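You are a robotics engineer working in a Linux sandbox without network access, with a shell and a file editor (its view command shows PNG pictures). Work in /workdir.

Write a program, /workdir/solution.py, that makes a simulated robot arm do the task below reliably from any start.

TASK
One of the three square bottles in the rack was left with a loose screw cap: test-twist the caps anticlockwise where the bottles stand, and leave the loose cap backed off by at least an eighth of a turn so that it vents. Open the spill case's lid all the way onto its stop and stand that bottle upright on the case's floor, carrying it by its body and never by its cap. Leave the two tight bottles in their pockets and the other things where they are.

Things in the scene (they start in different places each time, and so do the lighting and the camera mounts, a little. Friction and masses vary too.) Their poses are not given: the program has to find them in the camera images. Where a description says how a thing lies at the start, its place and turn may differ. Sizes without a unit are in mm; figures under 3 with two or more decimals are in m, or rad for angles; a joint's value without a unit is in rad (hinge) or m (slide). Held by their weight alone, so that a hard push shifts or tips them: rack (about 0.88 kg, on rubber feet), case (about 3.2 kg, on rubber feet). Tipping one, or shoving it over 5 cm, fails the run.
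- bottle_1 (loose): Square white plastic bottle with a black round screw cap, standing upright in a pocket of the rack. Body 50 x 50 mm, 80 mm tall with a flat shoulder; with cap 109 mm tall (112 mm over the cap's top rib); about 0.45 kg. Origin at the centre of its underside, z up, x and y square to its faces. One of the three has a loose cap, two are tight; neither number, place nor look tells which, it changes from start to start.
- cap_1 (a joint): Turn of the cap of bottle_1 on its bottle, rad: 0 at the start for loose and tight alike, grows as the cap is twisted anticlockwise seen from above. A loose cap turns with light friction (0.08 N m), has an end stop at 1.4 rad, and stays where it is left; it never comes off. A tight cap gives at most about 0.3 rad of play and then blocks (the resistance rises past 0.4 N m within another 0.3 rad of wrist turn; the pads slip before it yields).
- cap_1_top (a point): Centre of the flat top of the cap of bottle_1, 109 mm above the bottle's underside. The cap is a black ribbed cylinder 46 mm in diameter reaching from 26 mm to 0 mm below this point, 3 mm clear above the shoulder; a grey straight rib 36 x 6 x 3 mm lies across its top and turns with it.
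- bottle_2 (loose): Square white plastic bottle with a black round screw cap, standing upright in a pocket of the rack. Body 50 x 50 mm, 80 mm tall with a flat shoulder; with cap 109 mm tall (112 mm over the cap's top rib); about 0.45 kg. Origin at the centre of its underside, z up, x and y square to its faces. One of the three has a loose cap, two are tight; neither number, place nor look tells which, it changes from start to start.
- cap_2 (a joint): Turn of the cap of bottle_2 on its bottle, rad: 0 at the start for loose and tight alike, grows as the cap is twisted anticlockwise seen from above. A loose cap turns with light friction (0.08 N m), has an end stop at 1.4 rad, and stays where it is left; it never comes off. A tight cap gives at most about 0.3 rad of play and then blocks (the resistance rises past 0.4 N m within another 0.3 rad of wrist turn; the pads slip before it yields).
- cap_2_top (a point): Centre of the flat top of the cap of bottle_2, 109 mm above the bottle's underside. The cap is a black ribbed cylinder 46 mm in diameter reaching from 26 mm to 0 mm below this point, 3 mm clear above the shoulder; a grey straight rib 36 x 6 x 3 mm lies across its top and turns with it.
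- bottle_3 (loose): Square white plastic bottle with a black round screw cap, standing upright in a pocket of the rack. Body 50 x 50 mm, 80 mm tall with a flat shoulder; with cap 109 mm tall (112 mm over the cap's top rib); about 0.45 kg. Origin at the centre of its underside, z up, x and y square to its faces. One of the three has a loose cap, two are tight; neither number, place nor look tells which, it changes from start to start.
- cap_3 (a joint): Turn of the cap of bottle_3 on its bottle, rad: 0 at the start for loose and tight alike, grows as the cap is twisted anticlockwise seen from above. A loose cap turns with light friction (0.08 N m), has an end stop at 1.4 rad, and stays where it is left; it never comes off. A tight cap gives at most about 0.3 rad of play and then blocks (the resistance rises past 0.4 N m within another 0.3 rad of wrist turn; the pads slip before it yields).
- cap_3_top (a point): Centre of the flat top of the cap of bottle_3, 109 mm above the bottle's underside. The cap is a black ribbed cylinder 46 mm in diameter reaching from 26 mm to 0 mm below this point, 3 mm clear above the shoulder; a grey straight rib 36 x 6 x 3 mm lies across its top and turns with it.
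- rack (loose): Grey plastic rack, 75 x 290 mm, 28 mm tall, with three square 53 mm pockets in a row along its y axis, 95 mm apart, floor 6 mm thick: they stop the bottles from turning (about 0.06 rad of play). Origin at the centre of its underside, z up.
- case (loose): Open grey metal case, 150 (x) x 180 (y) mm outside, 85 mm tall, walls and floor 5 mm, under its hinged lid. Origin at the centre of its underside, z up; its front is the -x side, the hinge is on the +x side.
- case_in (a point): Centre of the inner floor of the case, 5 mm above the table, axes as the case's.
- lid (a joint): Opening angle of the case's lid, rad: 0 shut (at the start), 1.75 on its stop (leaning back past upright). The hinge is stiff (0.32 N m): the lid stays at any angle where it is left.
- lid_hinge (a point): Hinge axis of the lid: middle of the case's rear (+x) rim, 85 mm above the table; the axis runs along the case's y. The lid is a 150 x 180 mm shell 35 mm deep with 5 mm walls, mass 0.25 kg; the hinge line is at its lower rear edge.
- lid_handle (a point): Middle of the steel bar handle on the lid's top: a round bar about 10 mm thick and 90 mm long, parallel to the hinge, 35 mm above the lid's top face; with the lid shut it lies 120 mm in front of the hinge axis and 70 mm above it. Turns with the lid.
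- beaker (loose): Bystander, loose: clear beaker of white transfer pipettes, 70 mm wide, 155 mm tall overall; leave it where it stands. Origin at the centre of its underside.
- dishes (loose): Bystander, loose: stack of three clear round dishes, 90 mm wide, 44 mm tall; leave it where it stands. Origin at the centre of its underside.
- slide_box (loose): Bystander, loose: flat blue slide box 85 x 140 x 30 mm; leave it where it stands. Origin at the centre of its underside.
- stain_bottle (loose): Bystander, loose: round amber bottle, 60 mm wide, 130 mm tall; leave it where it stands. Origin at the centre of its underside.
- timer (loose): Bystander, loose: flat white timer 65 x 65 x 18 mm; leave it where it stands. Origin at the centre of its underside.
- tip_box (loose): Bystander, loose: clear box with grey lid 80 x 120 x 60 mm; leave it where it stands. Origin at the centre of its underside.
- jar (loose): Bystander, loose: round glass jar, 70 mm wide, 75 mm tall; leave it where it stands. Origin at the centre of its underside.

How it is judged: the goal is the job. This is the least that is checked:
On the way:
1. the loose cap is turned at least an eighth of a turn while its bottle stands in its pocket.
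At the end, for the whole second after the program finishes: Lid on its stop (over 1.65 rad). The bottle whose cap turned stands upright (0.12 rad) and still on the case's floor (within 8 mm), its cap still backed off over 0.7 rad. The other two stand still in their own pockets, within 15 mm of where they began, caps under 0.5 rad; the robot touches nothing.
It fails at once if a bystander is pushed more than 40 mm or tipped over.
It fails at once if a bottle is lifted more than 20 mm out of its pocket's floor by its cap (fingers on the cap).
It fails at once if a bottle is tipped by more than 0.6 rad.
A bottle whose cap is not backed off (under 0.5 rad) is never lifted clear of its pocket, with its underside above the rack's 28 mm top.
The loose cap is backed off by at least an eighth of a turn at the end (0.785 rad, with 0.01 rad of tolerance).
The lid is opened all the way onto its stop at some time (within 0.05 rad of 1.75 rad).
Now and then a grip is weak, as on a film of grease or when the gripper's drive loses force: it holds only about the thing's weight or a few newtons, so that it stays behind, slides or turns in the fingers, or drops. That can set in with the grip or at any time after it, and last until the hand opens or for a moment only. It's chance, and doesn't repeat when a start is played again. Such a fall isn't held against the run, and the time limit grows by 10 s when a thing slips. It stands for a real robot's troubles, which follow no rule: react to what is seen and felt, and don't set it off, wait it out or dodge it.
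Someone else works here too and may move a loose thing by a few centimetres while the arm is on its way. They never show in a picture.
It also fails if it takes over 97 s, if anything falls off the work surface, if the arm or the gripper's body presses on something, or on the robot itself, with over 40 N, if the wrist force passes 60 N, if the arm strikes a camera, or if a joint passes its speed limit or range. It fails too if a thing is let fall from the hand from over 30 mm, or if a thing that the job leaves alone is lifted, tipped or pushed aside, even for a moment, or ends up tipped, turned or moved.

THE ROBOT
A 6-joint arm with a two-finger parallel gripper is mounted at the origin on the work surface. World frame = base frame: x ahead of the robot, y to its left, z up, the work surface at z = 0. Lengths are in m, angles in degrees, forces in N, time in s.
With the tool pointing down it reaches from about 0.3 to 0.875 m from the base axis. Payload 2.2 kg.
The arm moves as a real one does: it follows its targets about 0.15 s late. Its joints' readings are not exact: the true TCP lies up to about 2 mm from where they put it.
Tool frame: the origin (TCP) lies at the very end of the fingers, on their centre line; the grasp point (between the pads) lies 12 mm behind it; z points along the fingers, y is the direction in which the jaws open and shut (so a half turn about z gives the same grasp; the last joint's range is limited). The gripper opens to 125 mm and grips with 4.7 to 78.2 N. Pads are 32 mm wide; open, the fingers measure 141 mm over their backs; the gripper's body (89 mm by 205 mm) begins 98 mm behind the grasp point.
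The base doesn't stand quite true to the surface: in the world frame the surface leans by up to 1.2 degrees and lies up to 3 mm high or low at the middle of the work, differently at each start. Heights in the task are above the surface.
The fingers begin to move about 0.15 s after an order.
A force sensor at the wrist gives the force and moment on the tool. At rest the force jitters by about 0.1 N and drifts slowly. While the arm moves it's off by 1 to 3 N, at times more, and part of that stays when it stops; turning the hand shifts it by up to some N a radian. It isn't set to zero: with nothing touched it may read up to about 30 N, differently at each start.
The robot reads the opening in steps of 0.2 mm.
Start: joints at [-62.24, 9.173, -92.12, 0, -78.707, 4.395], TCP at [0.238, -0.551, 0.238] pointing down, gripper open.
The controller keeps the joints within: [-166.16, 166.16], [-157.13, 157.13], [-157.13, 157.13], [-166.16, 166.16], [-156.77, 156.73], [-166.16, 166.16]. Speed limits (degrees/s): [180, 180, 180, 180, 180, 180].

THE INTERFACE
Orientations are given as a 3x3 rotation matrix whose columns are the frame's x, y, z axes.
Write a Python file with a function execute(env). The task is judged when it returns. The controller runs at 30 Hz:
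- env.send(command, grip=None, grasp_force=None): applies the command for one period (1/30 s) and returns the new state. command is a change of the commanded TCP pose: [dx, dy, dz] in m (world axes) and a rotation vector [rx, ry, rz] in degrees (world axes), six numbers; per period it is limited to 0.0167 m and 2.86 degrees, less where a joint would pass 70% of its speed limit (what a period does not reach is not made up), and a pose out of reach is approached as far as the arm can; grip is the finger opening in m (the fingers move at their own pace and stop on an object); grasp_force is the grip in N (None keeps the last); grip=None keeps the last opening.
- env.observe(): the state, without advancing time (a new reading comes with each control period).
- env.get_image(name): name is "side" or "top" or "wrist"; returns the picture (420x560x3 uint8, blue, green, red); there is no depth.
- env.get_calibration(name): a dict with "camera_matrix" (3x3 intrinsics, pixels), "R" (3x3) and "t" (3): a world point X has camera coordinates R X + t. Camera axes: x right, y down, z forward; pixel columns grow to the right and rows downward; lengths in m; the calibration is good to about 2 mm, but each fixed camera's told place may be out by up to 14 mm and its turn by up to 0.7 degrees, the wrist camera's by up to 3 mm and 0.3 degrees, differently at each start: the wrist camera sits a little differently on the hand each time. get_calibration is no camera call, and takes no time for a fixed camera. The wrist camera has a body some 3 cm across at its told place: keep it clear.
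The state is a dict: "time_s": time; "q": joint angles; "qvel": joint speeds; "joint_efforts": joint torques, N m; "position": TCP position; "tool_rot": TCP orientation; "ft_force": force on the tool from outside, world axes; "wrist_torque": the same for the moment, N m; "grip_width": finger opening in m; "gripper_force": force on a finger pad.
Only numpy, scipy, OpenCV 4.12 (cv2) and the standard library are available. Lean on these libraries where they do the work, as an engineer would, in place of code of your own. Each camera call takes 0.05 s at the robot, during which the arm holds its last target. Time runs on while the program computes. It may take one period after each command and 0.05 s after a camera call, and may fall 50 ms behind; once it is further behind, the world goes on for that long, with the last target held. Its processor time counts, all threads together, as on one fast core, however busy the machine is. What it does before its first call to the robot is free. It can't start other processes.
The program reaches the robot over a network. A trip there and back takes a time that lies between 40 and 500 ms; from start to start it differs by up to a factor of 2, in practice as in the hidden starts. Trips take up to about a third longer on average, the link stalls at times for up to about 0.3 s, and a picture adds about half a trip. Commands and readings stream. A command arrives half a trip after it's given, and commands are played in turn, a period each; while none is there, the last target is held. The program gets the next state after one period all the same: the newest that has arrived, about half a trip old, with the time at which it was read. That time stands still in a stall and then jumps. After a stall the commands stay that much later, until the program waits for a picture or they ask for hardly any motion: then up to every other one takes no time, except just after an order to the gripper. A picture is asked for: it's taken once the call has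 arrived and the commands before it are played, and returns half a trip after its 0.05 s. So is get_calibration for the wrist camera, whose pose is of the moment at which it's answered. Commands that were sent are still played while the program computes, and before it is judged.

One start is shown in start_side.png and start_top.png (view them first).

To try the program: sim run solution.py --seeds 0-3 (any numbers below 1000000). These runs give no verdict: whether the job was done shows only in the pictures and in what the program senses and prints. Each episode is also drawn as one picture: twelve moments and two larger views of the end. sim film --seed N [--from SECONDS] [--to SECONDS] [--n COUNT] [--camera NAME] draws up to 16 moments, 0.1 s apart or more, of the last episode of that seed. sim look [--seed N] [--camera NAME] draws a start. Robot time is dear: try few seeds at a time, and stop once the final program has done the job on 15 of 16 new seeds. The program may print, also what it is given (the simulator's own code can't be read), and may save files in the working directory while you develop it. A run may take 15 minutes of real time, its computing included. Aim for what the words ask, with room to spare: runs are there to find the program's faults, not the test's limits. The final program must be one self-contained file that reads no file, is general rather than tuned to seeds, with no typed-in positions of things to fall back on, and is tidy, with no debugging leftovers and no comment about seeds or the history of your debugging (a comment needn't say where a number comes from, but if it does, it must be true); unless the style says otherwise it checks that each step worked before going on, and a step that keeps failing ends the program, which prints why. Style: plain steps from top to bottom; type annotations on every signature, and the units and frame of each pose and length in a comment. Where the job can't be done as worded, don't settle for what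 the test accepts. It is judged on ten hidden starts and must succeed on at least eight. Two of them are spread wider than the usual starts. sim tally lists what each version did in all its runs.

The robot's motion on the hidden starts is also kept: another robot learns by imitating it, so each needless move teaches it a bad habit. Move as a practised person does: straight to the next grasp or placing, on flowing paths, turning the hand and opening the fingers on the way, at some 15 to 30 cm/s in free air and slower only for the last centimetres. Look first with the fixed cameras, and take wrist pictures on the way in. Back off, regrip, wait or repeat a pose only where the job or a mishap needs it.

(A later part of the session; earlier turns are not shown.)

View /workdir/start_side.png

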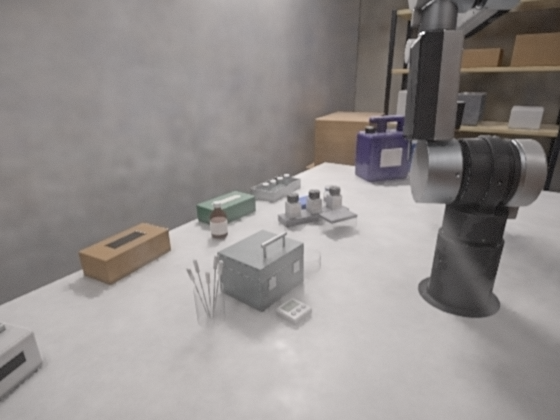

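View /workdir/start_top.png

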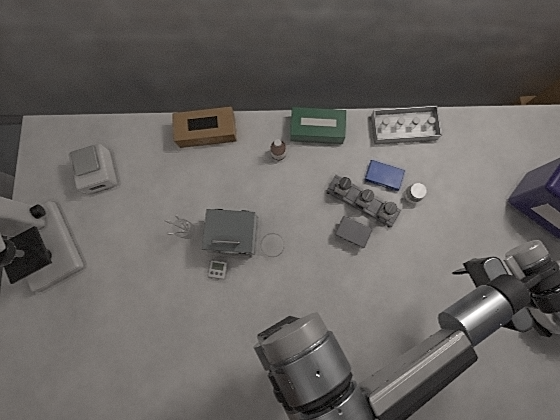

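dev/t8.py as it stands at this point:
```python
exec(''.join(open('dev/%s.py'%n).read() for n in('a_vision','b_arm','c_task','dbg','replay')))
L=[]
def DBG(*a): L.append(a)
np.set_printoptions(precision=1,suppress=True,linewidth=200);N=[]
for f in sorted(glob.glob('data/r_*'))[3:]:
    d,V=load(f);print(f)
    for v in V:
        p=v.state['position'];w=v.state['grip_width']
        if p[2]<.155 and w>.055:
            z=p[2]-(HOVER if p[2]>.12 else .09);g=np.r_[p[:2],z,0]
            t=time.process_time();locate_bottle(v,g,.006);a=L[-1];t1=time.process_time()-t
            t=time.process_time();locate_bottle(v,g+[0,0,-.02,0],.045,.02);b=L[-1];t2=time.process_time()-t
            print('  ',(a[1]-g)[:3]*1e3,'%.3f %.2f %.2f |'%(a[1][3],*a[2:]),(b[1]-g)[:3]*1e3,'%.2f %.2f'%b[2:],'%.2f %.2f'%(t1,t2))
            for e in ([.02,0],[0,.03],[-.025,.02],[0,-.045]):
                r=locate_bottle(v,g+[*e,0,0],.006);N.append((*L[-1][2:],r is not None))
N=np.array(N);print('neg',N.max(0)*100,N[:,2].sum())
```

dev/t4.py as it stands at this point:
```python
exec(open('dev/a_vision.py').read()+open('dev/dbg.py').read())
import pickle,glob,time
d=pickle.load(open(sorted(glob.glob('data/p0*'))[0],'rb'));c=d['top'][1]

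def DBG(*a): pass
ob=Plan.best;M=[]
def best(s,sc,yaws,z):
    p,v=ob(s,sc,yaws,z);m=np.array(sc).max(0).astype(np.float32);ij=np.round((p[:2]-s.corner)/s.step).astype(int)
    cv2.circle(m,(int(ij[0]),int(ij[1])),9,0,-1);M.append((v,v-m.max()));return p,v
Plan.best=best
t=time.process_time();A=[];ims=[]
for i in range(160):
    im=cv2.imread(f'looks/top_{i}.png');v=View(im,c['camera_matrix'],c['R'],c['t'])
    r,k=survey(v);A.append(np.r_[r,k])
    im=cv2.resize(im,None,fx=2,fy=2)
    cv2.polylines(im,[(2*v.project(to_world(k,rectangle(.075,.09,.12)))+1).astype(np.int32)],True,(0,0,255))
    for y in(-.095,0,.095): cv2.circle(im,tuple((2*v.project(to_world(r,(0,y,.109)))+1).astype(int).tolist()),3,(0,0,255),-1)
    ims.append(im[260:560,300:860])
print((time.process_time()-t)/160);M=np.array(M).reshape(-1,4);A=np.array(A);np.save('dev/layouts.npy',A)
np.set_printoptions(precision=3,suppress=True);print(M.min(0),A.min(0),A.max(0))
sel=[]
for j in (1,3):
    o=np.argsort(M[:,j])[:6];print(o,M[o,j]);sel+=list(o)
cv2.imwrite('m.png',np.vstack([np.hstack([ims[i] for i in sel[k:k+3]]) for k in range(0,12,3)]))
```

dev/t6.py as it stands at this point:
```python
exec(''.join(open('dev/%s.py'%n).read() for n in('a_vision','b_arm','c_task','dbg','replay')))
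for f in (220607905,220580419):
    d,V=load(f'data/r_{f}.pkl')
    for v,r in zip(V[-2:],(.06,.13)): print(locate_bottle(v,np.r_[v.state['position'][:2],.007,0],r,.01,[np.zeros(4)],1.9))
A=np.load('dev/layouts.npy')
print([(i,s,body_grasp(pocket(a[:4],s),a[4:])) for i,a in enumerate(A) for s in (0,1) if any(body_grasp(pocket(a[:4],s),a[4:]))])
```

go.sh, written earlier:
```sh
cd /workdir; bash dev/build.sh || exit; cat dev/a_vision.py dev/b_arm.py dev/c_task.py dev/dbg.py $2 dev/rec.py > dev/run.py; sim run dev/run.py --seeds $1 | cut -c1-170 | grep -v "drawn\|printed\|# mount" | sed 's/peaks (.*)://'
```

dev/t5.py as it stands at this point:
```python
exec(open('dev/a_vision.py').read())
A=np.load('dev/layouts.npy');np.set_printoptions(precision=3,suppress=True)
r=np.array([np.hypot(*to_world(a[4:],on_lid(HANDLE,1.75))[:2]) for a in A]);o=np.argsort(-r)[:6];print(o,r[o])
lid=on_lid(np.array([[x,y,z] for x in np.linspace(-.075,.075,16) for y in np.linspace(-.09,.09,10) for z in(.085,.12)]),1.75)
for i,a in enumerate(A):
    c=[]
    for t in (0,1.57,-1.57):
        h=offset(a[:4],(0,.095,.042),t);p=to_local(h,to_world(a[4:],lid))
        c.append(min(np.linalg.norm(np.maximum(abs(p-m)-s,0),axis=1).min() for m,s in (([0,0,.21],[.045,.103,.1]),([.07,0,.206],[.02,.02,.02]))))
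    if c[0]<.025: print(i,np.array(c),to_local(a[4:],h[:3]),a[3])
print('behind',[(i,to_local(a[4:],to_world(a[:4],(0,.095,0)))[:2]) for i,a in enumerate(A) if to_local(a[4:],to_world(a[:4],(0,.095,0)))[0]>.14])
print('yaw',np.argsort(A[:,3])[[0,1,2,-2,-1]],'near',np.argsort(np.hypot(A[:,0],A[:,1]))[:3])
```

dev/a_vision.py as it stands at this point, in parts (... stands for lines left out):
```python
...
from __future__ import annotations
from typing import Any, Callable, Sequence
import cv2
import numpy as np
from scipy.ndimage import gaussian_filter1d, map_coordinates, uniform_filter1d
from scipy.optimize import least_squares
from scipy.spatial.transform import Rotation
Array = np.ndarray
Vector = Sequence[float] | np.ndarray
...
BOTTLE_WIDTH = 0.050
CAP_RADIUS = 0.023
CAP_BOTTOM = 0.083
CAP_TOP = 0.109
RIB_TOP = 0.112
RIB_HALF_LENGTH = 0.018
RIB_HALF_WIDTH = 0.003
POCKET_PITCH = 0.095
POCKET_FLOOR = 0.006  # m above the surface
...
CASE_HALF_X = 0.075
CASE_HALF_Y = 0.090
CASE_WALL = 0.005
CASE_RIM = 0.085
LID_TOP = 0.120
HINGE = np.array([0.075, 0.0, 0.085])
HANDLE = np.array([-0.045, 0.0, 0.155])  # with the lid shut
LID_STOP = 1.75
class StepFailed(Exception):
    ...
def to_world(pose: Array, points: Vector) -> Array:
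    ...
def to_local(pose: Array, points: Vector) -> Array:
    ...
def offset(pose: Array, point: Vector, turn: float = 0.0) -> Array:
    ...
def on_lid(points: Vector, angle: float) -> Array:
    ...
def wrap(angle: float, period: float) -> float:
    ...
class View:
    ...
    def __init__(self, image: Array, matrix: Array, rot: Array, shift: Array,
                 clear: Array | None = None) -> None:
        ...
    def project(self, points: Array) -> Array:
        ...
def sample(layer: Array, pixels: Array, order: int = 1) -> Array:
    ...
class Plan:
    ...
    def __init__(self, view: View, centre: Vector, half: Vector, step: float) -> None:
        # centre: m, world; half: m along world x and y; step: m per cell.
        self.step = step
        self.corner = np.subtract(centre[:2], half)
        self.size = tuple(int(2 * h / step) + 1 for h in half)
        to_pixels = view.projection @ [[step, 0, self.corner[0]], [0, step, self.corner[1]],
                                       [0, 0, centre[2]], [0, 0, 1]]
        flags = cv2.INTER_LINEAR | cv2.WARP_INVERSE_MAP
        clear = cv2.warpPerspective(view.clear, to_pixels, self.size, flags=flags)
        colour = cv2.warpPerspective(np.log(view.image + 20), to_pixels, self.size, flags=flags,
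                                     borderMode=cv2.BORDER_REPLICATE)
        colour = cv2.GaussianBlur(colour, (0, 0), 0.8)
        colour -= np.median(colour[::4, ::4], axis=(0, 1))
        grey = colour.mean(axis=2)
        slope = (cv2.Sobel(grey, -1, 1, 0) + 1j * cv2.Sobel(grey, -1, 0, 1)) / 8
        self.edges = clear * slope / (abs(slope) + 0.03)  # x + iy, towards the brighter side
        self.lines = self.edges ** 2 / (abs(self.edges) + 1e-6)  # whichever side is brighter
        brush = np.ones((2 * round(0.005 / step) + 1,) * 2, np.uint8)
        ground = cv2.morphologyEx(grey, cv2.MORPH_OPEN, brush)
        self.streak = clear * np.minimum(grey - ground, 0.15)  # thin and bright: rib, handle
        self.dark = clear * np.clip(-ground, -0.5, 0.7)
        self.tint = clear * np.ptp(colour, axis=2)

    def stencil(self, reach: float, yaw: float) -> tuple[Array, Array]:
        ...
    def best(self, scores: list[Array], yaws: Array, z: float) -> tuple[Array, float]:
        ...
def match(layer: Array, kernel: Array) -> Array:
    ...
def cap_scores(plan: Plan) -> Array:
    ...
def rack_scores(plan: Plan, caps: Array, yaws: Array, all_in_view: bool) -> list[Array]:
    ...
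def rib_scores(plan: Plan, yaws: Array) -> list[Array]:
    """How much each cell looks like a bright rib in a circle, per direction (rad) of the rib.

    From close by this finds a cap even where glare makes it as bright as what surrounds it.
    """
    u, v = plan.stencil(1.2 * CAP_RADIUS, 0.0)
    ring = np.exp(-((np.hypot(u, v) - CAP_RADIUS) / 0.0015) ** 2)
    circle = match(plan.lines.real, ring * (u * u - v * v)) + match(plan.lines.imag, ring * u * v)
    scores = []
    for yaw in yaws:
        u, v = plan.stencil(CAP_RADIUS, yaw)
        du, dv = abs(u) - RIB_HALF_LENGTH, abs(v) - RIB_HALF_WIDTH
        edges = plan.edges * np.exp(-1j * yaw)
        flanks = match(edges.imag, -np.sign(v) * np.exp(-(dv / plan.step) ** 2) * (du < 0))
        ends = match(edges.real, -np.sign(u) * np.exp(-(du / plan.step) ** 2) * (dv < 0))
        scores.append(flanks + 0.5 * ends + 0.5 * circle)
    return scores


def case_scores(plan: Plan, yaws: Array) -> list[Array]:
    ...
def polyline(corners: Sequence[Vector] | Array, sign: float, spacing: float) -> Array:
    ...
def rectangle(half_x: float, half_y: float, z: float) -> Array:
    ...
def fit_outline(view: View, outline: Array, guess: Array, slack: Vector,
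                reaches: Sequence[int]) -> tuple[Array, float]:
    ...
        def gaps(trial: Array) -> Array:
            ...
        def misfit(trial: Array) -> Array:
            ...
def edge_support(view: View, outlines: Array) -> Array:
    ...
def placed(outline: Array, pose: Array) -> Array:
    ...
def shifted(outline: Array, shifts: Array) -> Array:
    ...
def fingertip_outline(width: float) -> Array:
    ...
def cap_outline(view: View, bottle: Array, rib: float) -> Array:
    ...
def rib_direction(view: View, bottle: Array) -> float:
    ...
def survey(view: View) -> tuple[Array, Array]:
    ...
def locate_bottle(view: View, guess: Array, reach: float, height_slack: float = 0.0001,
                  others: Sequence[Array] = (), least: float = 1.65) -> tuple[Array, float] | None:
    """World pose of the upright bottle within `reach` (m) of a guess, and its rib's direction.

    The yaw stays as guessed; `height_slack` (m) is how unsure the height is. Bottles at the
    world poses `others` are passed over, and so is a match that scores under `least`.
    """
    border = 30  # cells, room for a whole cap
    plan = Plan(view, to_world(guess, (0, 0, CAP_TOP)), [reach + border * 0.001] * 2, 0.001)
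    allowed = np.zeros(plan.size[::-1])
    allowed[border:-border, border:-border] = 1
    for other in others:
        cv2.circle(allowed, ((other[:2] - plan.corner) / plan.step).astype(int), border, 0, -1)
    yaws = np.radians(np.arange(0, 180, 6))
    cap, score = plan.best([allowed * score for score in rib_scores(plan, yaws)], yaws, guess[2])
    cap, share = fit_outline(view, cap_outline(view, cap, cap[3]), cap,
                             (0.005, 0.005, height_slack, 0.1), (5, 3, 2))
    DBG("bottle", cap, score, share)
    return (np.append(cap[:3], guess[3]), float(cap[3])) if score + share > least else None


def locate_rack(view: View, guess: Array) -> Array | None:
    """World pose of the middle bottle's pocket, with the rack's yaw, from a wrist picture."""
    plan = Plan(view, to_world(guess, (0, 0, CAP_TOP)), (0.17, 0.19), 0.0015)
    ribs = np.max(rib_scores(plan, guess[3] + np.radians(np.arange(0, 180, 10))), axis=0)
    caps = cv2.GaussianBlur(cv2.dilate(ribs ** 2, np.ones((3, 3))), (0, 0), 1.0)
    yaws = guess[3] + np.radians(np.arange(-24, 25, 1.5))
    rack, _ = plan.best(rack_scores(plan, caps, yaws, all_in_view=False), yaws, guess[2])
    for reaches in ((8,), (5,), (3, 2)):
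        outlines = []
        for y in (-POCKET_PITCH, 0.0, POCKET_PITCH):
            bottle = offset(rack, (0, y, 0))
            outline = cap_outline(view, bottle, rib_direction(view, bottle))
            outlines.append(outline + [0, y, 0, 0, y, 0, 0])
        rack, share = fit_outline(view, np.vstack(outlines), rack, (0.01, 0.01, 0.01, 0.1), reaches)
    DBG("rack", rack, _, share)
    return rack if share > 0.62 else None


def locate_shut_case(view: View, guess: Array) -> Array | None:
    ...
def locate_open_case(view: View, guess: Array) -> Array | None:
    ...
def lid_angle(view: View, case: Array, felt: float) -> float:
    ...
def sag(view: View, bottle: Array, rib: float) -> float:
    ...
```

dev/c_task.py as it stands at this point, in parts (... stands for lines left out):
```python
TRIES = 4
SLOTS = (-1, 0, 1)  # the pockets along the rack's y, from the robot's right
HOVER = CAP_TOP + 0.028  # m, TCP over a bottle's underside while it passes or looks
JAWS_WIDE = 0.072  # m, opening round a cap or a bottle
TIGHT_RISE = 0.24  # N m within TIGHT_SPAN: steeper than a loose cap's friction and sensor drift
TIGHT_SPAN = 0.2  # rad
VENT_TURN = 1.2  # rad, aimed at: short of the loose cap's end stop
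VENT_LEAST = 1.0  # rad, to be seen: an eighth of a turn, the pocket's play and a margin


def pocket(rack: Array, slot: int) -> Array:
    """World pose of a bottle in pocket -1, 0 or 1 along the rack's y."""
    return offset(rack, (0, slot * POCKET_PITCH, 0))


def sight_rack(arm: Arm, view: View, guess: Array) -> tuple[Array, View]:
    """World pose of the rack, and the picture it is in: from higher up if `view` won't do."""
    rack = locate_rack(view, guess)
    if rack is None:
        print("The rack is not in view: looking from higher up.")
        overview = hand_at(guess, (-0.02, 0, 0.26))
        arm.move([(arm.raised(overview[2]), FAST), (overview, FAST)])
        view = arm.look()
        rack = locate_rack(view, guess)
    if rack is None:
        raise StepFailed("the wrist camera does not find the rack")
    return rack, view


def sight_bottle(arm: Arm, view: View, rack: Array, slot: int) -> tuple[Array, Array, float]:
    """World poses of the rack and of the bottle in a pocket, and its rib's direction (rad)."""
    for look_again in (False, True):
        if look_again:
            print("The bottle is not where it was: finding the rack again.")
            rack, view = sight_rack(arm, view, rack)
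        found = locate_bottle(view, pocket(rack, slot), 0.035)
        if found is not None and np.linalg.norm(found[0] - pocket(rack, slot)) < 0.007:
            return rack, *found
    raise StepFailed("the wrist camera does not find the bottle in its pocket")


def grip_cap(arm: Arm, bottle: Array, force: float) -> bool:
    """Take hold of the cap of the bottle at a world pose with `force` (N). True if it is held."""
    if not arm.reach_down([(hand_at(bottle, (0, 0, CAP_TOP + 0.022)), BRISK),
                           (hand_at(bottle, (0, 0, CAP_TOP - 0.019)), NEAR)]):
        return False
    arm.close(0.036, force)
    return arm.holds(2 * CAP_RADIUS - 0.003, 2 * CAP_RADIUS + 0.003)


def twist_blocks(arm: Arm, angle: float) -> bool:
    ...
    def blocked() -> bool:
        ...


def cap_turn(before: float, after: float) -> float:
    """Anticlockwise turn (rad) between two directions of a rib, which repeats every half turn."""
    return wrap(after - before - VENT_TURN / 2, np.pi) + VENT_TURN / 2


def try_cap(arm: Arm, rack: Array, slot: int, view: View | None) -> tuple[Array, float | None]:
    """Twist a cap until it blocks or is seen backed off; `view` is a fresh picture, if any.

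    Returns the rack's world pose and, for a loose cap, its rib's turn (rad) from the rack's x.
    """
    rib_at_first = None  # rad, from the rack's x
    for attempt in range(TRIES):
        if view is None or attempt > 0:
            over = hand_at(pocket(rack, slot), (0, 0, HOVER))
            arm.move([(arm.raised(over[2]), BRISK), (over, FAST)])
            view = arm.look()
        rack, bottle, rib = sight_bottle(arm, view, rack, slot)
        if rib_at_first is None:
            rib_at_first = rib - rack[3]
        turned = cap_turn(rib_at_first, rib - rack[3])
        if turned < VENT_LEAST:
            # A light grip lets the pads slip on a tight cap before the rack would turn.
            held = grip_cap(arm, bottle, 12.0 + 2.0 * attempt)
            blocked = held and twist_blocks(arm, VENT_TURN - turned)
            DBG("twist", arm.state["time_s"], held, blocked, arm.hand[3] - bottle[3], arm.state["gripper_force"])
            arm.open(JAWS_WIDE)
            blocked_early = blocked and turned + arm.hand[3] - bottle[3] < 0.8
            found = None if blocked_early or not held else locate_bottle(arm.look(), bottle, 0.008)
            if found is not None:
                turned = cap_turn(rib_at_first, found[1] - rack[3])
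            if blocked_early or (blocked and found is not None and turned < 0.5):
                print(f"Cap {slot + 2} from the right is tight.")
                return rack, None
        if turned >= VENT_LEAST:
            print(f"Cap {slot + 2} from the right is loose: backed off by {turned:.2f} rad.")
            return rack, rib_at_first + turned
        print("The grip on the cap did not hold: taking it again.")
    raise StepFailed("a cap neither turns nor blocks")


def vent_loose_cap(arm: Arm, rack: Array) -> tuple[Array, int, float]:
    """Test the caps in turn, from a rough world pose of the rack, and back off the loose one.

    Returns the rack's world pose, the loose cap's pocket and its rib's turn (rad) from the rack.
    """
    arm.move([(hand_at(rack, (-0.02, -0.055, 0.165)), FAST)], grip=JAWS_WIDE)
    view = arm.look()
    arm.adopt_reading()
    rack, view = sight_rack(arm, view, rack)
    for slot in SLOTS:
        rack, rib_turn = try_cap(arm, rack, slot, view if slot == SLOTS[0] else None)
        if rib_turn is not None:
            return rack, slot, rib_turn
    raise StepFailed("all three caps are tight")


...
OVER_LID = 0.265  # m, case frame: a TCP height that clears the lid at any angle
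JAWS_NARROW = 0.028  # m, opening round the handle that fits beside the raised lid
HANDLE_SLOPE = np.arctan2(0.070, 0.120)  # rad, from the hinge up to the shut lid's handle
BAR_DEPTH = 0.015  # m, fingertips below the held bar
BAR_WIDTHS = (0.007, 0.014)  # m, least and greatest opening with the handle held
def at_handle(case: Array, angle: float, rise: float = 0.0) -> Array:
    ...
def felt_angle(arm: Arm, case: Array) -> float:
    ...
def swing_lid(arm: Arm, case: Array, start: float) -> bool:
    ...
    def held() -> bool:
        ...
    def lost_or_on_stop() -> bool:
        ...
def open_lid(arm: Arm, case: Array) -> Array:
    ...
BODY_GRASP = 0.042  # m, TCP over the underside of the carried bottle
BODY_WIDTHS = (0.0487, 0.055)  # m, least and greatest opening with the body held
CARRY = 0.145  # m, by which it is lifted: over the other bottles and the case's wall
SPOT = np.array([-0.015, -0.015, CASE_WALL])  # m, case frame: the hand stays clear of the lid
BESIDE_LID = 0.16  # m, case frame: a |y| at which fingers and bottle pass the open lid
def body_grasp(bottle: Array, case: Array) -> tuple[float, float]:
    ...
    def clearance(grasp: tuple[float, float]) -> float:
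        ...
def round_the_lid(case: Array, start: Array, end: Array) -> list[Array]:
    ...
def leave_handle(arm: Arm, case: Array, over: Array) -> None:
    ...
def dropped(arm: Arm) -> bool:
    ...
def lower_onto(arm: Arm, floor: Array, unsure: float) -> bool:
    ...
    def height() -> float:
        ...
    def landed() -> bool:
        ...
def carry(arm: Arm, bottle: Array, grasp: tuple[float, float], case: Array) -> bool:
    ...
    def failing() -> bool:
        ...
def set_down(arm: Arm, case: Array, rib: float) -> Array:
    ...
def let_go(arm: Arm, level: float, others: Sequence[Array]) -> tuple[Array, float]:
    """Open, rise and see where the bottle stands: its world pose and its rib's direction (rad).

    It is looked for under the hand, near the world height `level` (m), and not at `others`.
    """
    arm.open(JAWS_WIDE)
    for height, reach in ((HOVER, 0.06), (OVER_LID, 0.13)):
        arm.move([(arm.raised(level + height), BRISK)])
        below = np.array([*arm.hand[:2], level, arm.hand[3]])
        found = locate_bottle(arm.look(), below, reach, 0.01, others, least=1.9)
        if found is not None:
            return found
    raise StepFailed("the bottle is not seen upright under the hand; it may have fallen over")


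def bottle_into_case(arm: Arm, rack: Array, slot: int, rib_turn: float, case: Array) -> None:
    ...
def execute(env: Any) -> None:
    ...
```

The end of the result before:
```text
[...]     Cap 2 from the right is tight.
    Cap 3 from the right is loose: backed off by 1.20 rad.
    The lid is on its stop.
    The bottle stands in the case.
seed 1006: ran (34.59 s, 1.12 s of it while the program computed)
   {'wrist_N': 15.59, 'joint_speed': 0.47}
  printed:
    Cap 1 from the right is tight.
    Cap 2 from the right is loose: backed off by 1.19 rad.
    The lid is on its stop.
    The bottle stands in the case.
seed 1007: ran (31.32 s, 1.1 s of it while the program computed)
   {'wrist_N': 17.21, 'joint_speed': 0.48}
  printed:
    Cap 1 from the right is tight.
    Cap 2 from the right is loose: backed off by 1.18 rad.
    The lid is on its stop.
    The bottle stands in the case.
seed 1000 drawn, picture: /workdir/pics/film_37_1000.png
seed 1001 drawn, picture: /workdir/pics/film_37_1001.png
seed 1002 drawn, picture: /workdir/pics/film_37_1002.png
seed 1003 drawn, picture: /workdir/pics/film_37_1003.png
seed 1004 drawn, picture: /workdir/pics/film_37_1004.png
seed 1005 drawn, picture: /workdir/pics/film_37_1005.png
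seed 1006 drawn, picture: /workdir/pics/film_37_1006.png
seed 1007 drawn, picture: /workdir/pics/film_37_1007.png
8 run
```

```bash
cd /workdir; bash dev/go.sh 1001; python3 - <<'E'
import pickle,cv2,numpy as np,glob,os
d=pickle.load(open(max(glob.glob('data/r_*'),key=os.path.getmtime),'rb'))
cv2.imwrite('m.png',cv2.resize(np.hstack([d['pics'][0][1],d['pics'][2][1]]),None,fx=1.5,fy=1.5))
E
```

View /workdir/m.png

View /workdir/pics/film_37_1001.png

```text
seed 1001: ran (5.03 s, 0.94 s of it while the program computed)
   {'wrist_N': 2.84, 'joint_speed': 0.17}
     # survey [ 0.48   -0.176   0.006  -0.1571] 0.6629 [ 0.572   0.316   0.     -0.2094] 0.5379
     # rack [ 0.4825 -0.1972  0.0049 -0.1633] 1.8142 0.953
     # bottle [ 0.4812 -0.2648  0.0049  2.7901] 0.9533 0.7019
    The bottle is not where it was: finding the rack again.
     # rack [ 0.4826 -0.1971  0.0048 -0.1631] 1.8588 0.9497
     # bottle [ 0.4812 -0.2648  0.0048  2.7957] 0.9541 0.7115
    Stopped: the wrist camera does not find the bottle in its pocket.
    LOG /workdir/data/r_220860259.pkl
1 run
```

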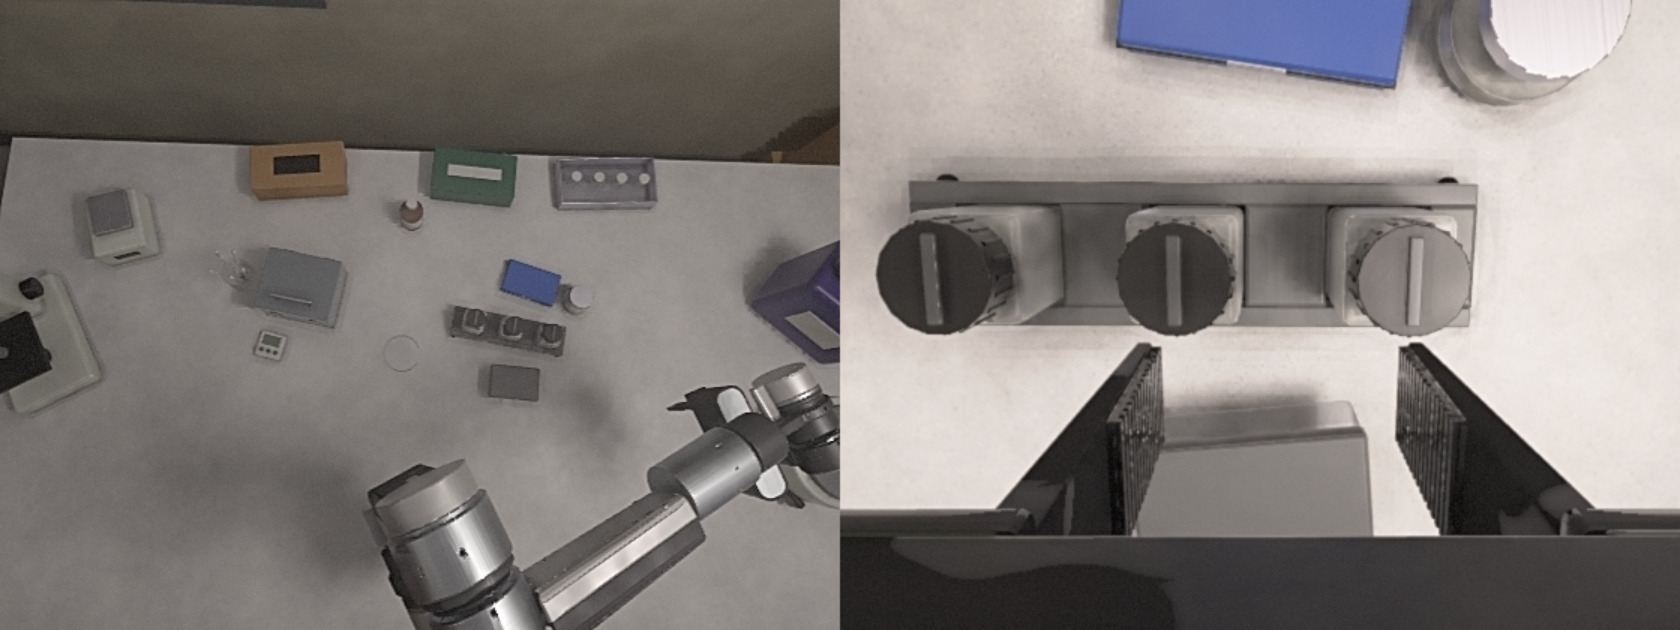

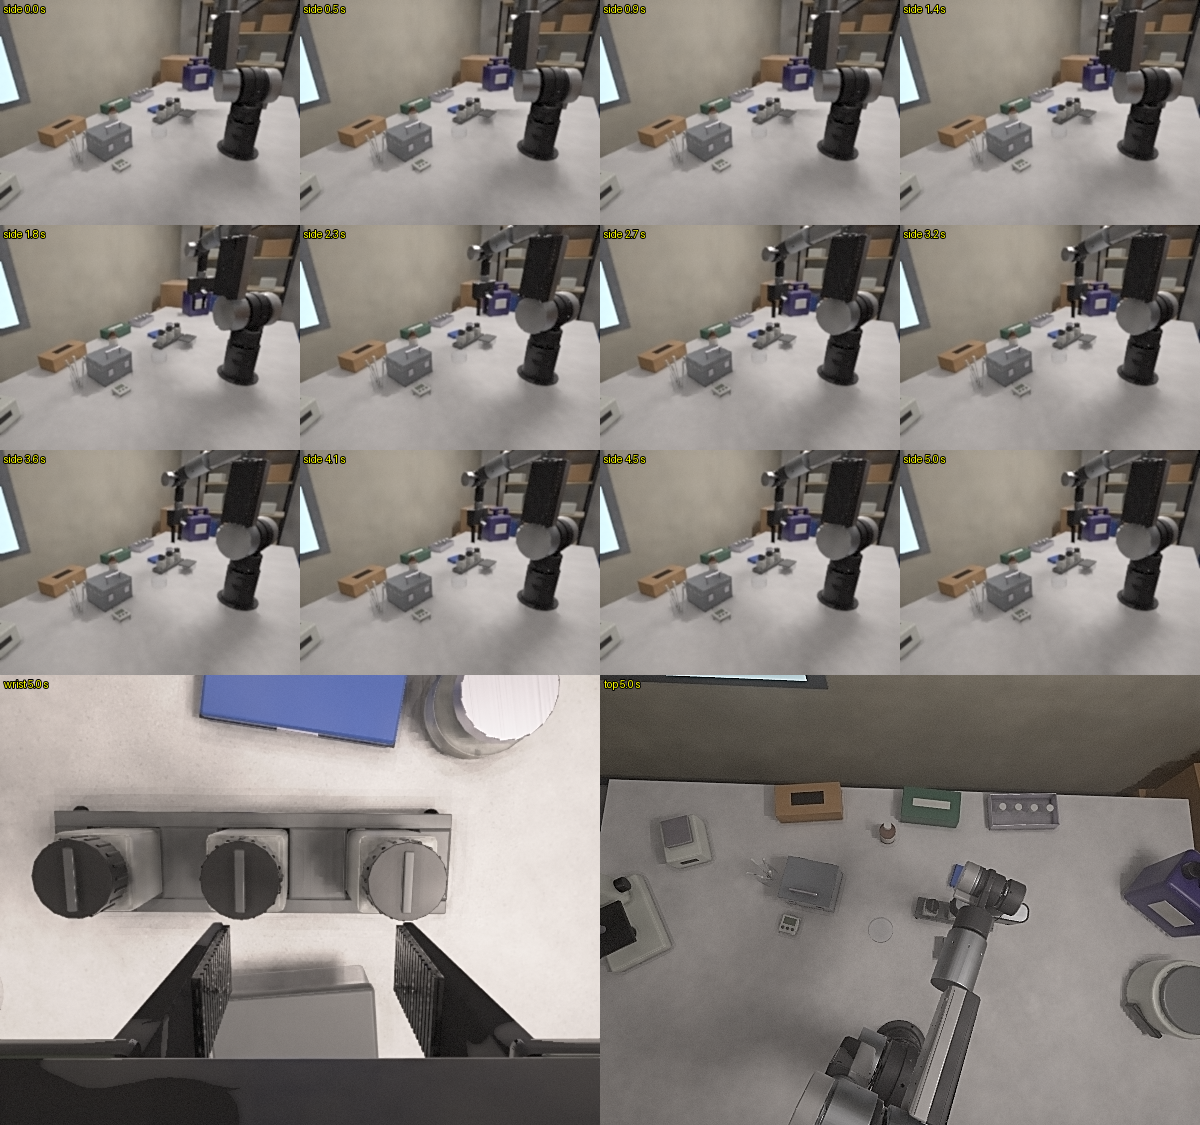

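```bash
cd /workdir; python3 - <<'E'
s=open('dev/a_vision.py').read()
s=s.replace("        scores.append(flanks + 0.5 * ends + 0.5 * circle)","        clutter = match(abs(edges), 1.0 * ((np.hypot(u, v) < 0.018) & (dv > 0.004)))\n        scores.append(np.maximum(flanks + 0.5 * ends + 0.5 * circle - CW * clutter, 0))")
s=s.replace("a bright rib in a circle, per direction (rad) of the rib.","a bright rib on a plain disc, per direction (rad) of the rib.")
open('dev/a_vision.py','w').write(s)
E
cat > dev/t8.py <<'E'
exec(''.join(open('dev/%s.py'%n).read() for n in('a_vision','b_arm','c_task','dbg','replay')))
L=[]
def DBG(*a): L.append(a)
np.set_printoptions(precision=2,suppress=True,linewidth=200);T=[];CW=0
for f in sorted(glob.glob('data/r_*'))[3:]:
    d,V=load(f);c=d['cal']['top'][0][0];r,k=survey(View(d['pics'][0][1],c['camera_matrix'],c['R'],c['t']))
    r=locate_rack(V[0],r);T.append((V[0],pocket(r,-1)))
    for v in V:
        p=v.state['position']
        if p[2]<.155 and v.state['grip_width']>.055: T.append((v,np.r_[p[:2],p[2]-(HOVER if p[2]>.12 else .09),0]))
for CW in (0,.7,1.2):
    R=[]
    for v,g in T:
        pl=Plan(v,to_world(g,(0,0,CAP_TOP)),[.075]*2,.001);S=np.max(rib_scores(pl,np.radians(np.arange(0,180,6))),0)[30:-30,30:-30]
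        pos=S[40:51,40:51].max();S[35:56,35:56]=0;R.append((pos,S.max()))
    R=np.array(R);print(CW,len(R),'pos',np.sort(R[:,0])[:6],'neg',np.sort(R[:,1])[-4:],'margin',np.sort(R[:,0]-R[:,1])[:6])
E
python3 dev/t8.py
```

```bash
cd /workdir; for s in $(seq 160 359); do f=$(sim look --seed $s --camera top | cut -d' ' -f2); mv $f looks/top_$s.png; done; sed -i 's/range(160)/range(360)/' dev/t4.py; python3 dev/t4.py
```

View /workdir/m.png

```text
0 114 pos [0.9  1.09 1.15 1.16 1.18 1.21] neg [1.01 1.01 1.04 1.12] margin [-0.05  0.2   0.24  0.3   0.32  0.35]
0.7 114 pos [0.74 0.92 0.98 0.99 1.01 1.01] neg [0.77 0.77 0.79 0.87] margin [0.08 0.28 0.35 0.43 0.46 0.47]
1.2 114 pos [0.63 0.79 0.8  0.85 0.86 0.87] neg [0.6  0.61 0.66 0.71] margin [0.17 0.33 0.37 0.39 0.47 0.5 ]
```

```text
0.9799802885437501
[0.618 0.002 0.362 0.062] [ 0.392 -0.332  0.006 -0.89   0.416  0.048  0.    -0.279] [ 0.652 -0.044  0.006  0.628  0.656  0.376  0.     0.209]
[ 53 178 220 193  16 110] [0.002 0.021 0.036 0.055 0.056 0.064]
[287 101 215 186  58 334] [0.062 0.083 0.101 0.103 0.111 0.114]
```

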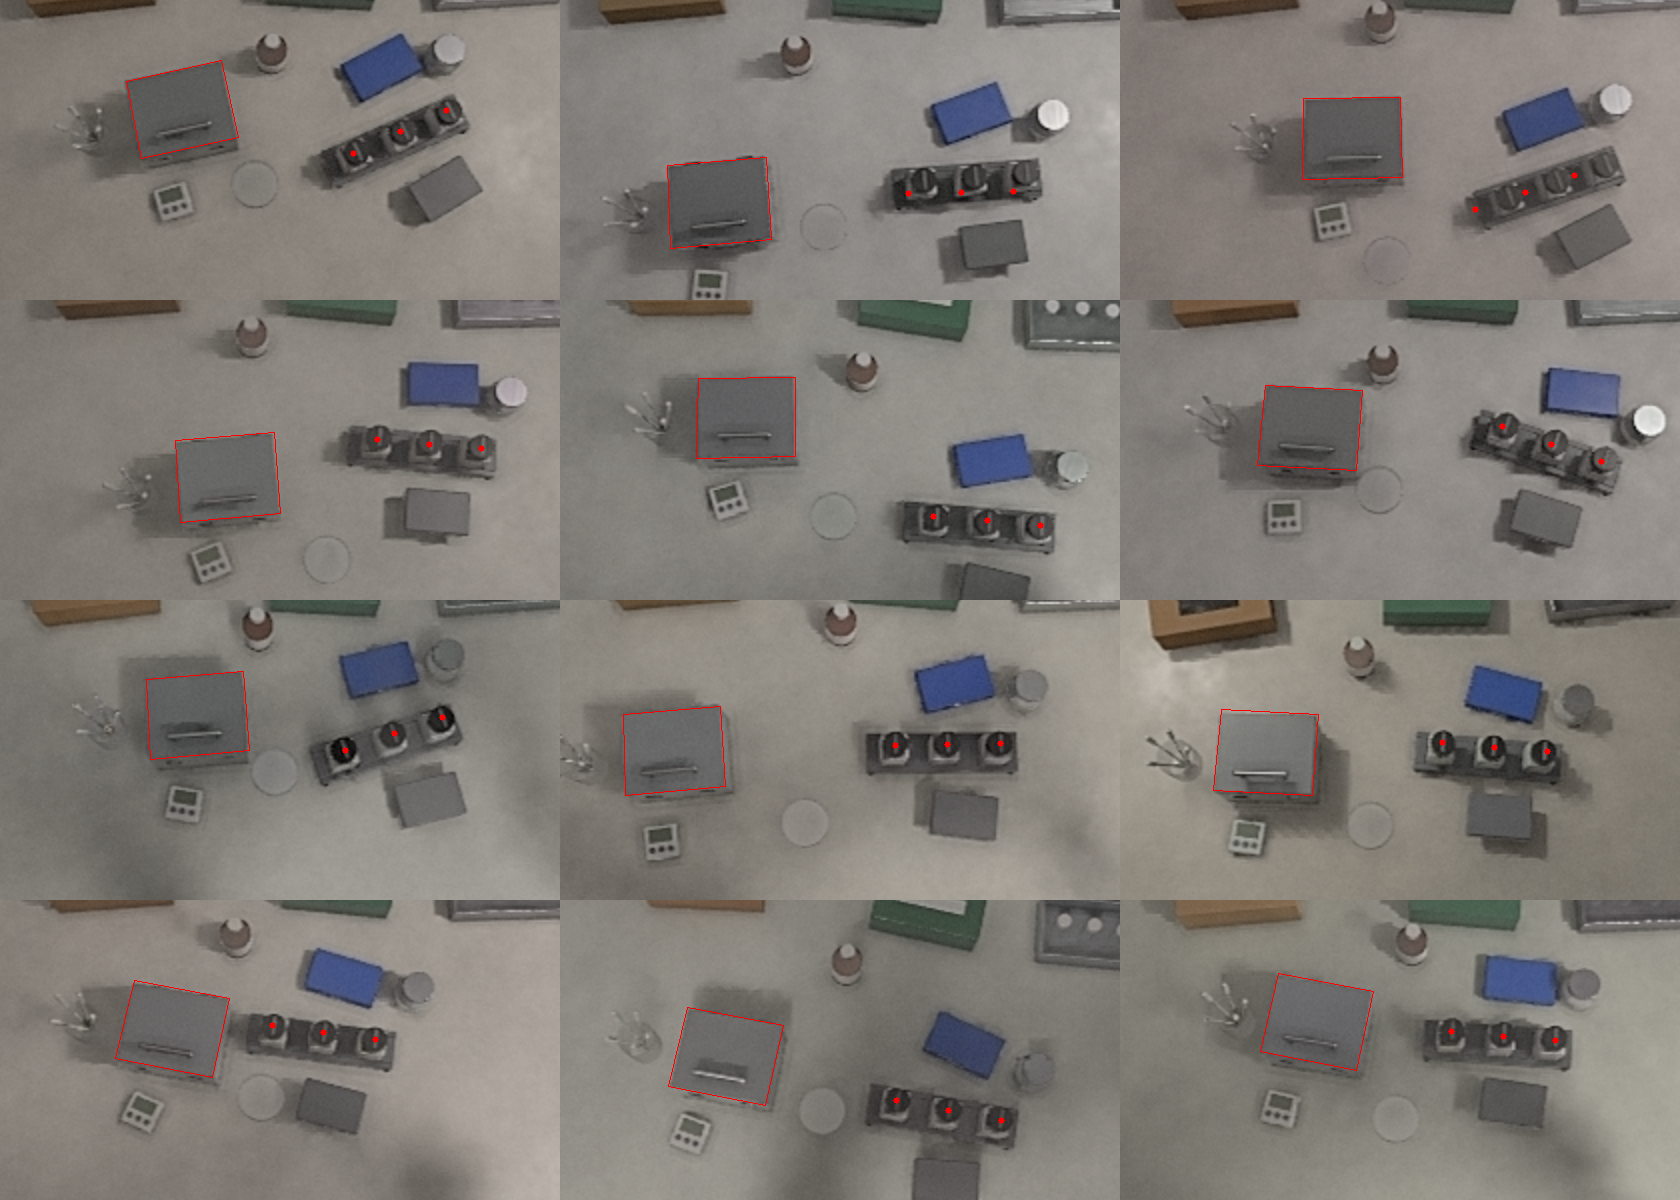

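```bash
cd /workdir; python3 - <<'E'
s=open('dev/a_vision.py').read()
s=s.replace("CW * clutter","1.2 * clutter").replace("least: float = 1.65","least: float = 1.25")
s=s.replace("        self.edges = clear *","        self.hidden = clear < 0.5\n        self.edges = clear *")
s=s.replace("    caps = cv2.GaussianBlur(cv2.dilate(ribs","    ribs[plan.hidden] = 0.5  # better than bare table, worse than a cap\n    caps = cv2.GaussianBlur(cv2.dilate(ribs")
s=s.replace("(0.17, 0.19), 0.0015","(0.17, 0.20), 0.0015")
open('dev/a_vision.py','w').write(s)
s=open('dev/c_task.py').read()
a=s.index("def sight_rack");b=s.index("def grip_cap")
s=s[:a]+'''def sight_bottle(arm: Arm, view: View, rack: Array, slot: int,
                 rough: bool = False) -> tuple[Array, Array, float]:
    """World poses of the rack and of the bottle in a pocket, and its rib's direction (rad).

    The rack is measured anew if its pose is only `rough` or the bottle is not where it was.
    """
    found = None if rough else locate_bottle(view, pocket(rack, slot), 0.035)
    if found is not None and np.linalg.norm(found[0] - pocket(rack, slot)) < 0.006:
        return rack, *found
    for height in (None, 0.26, 0.30):  # m, of the TCP in the rack's frame
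        if height is not None:
            print("The bottle is not in view: looking from higher up.")
            overview = hand_at(rack, (-0.02, 0, height))
            arm.move([(arm.raised(overview[2]), FAST), (overview, FAST)])
            view = arm.look()
        seen = locate_rack(view, rack)
        found = None if seen is None else locate_bottle(view, pocket(seen, slot), 0.004)
        if found is not None:
            return seen, *found
    raise StepFailed("the wrist camera does not find the bottle in the rack")


'''+s[b:]
s=s.replace('''def try_cap(arm: Arm, rack: Array, slot: int, view: View | None) -> tuple[Array, float | None]:
    """Twist a cap until it blocks or is seen backed off; `view` is a fresh picture, if any.
''','''def try_cap(arm: Arm, rack: Array, slot: int, view: View | None) -> tuple[Array, float | None]:
    """Twist a cap until it blocks or is seen backed off; `view` is the first look at the rack.
''')
s=s.replace("        if view is None or attempt > 0:\n","        first_look = view is not None and attempt == 0\n        if not first_look:\n")
s=s.replace("sight_bottle(arm, view, rack, slot)\n        if rib_at","sight_bottle(arm, view, rack, slot, rough=first_look)\n        if rib_at")
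s=s.replace("    rack, view = sight_rack(arm, view, rack)\n","")
s=s.replace("locate_bottle(arm.look(), bottle, 0.008)","locate_bottle(arm.look(), bottle, 0.005)")
s=s.replace("        found = locate_bottle(arm.look(), below, reach, 0.01, others, least=1.9)\n","        view = arm.look()\n        found = (locate_bottle(view, below, reach, 0.01, others, least=1.6)\n                 or locate_bottle(view, below, 0.005, others=others))\n")
open('dev/c_task.py','w').write(s)
E
sed -i 's/,1.9))/,1.6),locate_bottle(v,np.r_[v.state["position"][:2],.007,0],.005))/; /layouts\|body_grasp/d' dev/t6.py; python3 dev/t6.py; python3 dev/t9.py 3 | cut -c1-120; bash dev/go.sh 1001,178,220,215 | grep -v "twist\|body"
```

```text
 # mount [-0.0016  0.0014  0.0009  0.0033] 1.0
 # bottle [0.4696 0.2042 0.005  0.5401] 0.1978 0.2836
 # bottle [0.5249 0.2658 0.007  0.2144] 0.0326 0.1442
None None
 # bottle [0.4538 0.2881 0.0096 1.4469] 0.6787 0.6289
 # bottle [0.5329 0.2698 0.007  0.3046] 0.0278 0.125
None None
 # mount [-0.0006 -0.0013  0.0003 -0.0026] 1.0
 # bottle [0.5351 0.2045 0.0043 2.8592] 0.4182 0.2885
 # bottle [0.4771 0.2285 0.007  2.7481] 0.0711 0.4615
None None
 # bottle [0.5204 0.2162 0.0127 1.2716] 0.4042 0.4615
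 # bottle [ 0.4469  0.1904  0.007  -0.0801] 0.0 0.25
None None
218498183 [0.49 0.43 0.12] rack [-9.03 -0.29] 0.0 [0.82 0.95] case [-15.34  -3.33] 0.1 [0.43 0.91] 0.55
219352134 [0.42 0.11] rack [-1.95  8.28] 0.0 [1.25 0.97] case [-0.57  7.06] 0.1 [0.37 0.93] 0.58
219362547 [0.38 0.41 0.08] rack [3.96 1.7 ] 0.0 [1.04 0.97] case [-1.68  3.26] 0.1 [0.55 0.99] 0.52
219364499 [0.4  0.39 0.11] rack [10.31 -8.63] 0.0 [0.88 0.98] case [ 7.81 -3.73] 0.0 [0.43 0.96] 0.46
219672077 [0.1] rack [  2.8  -12.95] 0.0 [1.05 0.99] case [  5.22 -13.47] 0.0 [0.31 0.81] 0.45
219673738 [0.15] rack [ 0.72 -7.61] 0.0 [0.86 0.97] case [-0.32 -2.48] 0.0 [0.39 1.  ] 0.45
219680855 [0.42 0.11] rack [5.62 8.83] 0.2 [1.07 0.98] case [-2.07  5.57] 0.0 [0.43 1.  ] 0.51
219684194 [0.43 0.12 0.01] rack [ 0.55 10.54] 0.0 [1.13 0.96] case [-3.01 10.66] 0.0 [0.46 0.97] 0.58
219699600 [0.15] rack [2.6  3.62] 0.0 [0.87 0.95] case [6.27 8.65] 0.9 [0.48 0.92] 0.46
219706872 [0.43 0.12] rack [18.3  -2.45] 0.0 [1.16 0.98] case [14.87  6.69] 0.0 [0.41 0.98] 0.6
219945434 [0.12] rack [11.92  8.52] 0.1 [0.79 0.85] case [7.77 7.83] 0.0 [0.55 1.  ] 0.56
219945691 [0.12] rack [  3.15 -12.11] 0.0 [0.48 0.93] case [  4.38 -12.21] 0.0 [0.67 1.  ] 0.55
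219953437 [0.45 0.12] rack [  3.31 -13.13] 0.0 [0.95 0.95] case [ 4.25 -9.71] 0.0 [0.4  0.89] 0.59
219964039 [0.41 0.42 0.11] rack [-2.24  3.96] 0.0 [1.23 0.99] case [-5.28  9.17] 0.1 [0.41 0.91] 0.43
219972782 [0.13] rack [-5.17  5.45] 0.1 [0.66 0.86] case [-6.96  5.98] 0.1 [0.54 1.  ] 0.6
219984129 [0.44 0.12] rack [  3.31 -22.36] 0.0 [0.94 0.95] case [  2.79 -22.39] 0.9 [0.34 0.89] 0.55
219989855 [0.41 0.09] rack [-9.83 10.9 ] 0.0 [0.88 0.97] case [-14.55   6.89] 0.0 [0.43 0.96] 0.52
220014717 [0.44 0.42 0.09] rack [ 2.06 -2.01] 0.0 [1.08 0.98] case [-2.36 -3.29] 2.1 [0.46 0.74] 0.57
220114876 [0.19] rack [ 5.51 -5.98] 0.0 [1.02 0.97] case [ 7.19 -0.74] 0.0 [0.4  0.98] 0.54
220149726 [0.44 0.42 0.12] rack [-2.28  3.98] 0.0 [1.26 0.99] case [-4.86  9.08] 0.1 [0.43 0.97] 0.54
220359379 [0.76 0.14] rack [5.58 8.81] 0.2 [1.05 0.98] case [-1.94  5.44] 0.0 [0.47 1.  ] 0.52
220474597 [0.46 0.13] rack [5.49 8.79] 0.0 [1.   0.96] case [-2.03  5.45] 0.1 [0.45 1.  ] 0.6
220580419 [0.46 0.12] rack [18.28 -2.43] 0.0 [1.2  0.98] case [14.94  6.79] 0.0 [0.48 0.99] 0.6
220607905 [0.49 0.49 0.11] rack [-9.4  -0.15] 0.0 [0.79 0.96] case [-15.    -4.62] 0.0 [0.42 0.99] 0.58
seed 1001: ran (36.68 s, 1.52 s of it while the program computed)
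   {'wrist_N': 12.45, 'joint_speed': 0.49}
     # survey [ 0.48   -0.176   0.006  -0.1571] 0.6629 [ 0.572   0.316   0.     -0.2094] 0.5379
     # rack [ 0.4825 -0.197   0.0044 -0.1632] 1.0871 0.8557
     # bottle [ 0.4665 -0.2918  0.0044  2.9847] 0.6438 0.6489
    Cap 1 from the right is tight.
     # bottle [ 0.4814 -0.1967  0.0044  2.9814] 1.1364 0.9712
     # bottle [ 0.4827 -0.1974  0.0044  1.0927] 0.3449 0.6538
    The grip on the cap did not hold: taking it again.
     # bottle [ 0.4823 -0.1968  0.0044  1.0329] 1.2756 0.9808
    Cap 2 from the right is loose: backed off by 1.19 rad.
     # case [ 0.5699  0.3266  0.0022 -0.181 ] 0.5498 0.9456
     # swing 21.7583 True 0.0108 1.7565 2.6867 7.843
    The lid is on its stop.
     # bottle [ 0.4823 -0.1969  0.0044  1.0471] 1.2797 0.9519
     # open case [ 0.5702  0.3274  0.0023 -0.1834] 0.8846
     # sag [-0.003   0.0003 -0.006 ] [-0.0025 -0.0001 -0.0036 -0.0319] 0.9535
     # down 33.3833 True -0.0027
     # bottle [0.5522 0.3161 0.0031 0.9869] 0.9271 0.9135
    The bottle stands in the case.
    LOG /workdir/data/r_221962330.pkl
seed 178: ran (15.24 s, 1.14 s of it while the program computed)
   {'wrist_N': 5.9, 'joint_speed': 0.5}
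     # survey [ 0.444  -0.22    0.006   0.0524] 0.6853 [0.424  0.224  0.     0.1396] 0.5499
     # rack [ 0.4781 -0.1566  0.0085  0.0736] 1.0913 0.9808
     # bottle [ 0.485  -0.2514  0.0085  0.0754] 1.3343 0.9808
    Cap 1 from the right is tight.
     # bottle [ 0.4779 -0.1565  0.0085  0.0722] 1.1097 0.9231
    Cap 2 from the right is tight.
     # bottle [ 0.4479 -0.0963  0.0085 -0.0187] 0.1786 0.3596
     # rack [ 0.4732 -0.2532  0.0058 -0.0348] 0.4455 0.9681
     # bottle [ 0.4766 -0.1583  0.0058  0.3126] 1.1754 0.9787
    Cap 3 from the right is tight.
    Stopped: all three caps are tight.
    LOG /workdir/data/r_221925527.pkl
seed 220: ran (35.93 s, 1.52 s of it while the program computed)
   {'wrist_N': 17.38, 'joint_speed': 0.46}
     # survey [ 0.432  -0.2     0.006   0.3665] 0.618 [0.544 0.116 0.    0.   ] 0.5928
     # rack [ 0.4567 -0.2656  0.0003  0.3162] 0.8849 0.9263
     # bottle [ 0.4859 -0.355   0.0003  0.3108] 0.8817 0.7212
    Cap 1 from the right is tight.
     # bottle [ 0.4569 -0.2652  0.0003  0.3118] 1.1478 0.9808
    Cap 2 from the right is tight.
     # bottle [ 0.427  -0.1747  0.0003  0.3216] 1.1455 0.9712
     # bottle [ 0.428  -0.1758  0.0003  1.4632] 1.035 0.7692
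    Cap 3 from the right is loose: backed off by 1.14 rad.
     # case [0.5413 0.1115 0.0011 0.021 ] 0.4957 0.9655
     # swing 22.65 True 0.0108 1.7447 2.4496 7.6238
    The lid is on its stop.
     # bottle [ 0.4275 -0.1753  0.0003  1.5117] 0.9444 0.9808
     # open case [0.5406 0.1124 0.0011 0.0187] 0.8359
     # sag [-0.004  -0.0002 -0.006 ] [-0.0024 -0.001  -0.0018 -0.0255] 0.9388
     # down 32.725 True -0.0013
     # bottle [0.526  0.0962 0.0036 1.1845] 0.9747 0.9423
    The bottle stands in the case.
    LOG /workdir/data/r_221965991.pkl
seed 215: ran (30.83 s, 1.25 s of it while the program computed)
   {'wrist_N': 10.09, 'joint_speed': 0.27}
     # survey [ 0.532  -0.168   0.006  -0.1571] 1.1138 [ 0.56    0.256   0.     -0.1396] 0.4472
     # rack [ 0.5404 -0.1717  0.0087 -0.1706] 1.0414 0.9621
     # bottle [ 0.5242 -0.2655  0.0087  2.9739] 1.4072 0.9804
     # bottle [ 0.5243 -0.266   0.0087  1.0177] 1.4402 0.9615
    Cap 1 from the right is loose: backed off by 1.19 rad.
     # case [ 0.5605  0.2533  0.0006 -0.098 ] 0.4897 0.8069
     # swing 16.0333 True 0.0108 1.7693 2.4229 7.035
    The lid is on its stop.
     # bottle [ 0.5243 -0.2653  0.0087  1.0176] 1.3324 0.9904
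     # open case [ 0.5613  0.2541  0.0005 -0.099 ] 0.6905
     # sag [-0.002   0.0001  0.002 ] [-0.0021  0.0009  0.0012 -0.0546] 0.9767
     # down 27.475 True -0.0004
     # bottle [0.5456 0.2417 0.001  1.0338] 1.2513 1.0
    The bottle stands in the case.
    LOG /workdir/data/r_221944004.pkl
4 run
Traceback (most recent call last):
  File "/workdir/dev/t9.py", line 14, in <module>
    A=[];B=[];vc=[v for v in V if v.state['position'][2]>.202][0]
                 ~~~~~~~~~~~~~~~~~~~~~~~~~~~~~~~~~~~~~~~~~~~~~^^^
IndexError: list index out of range
```

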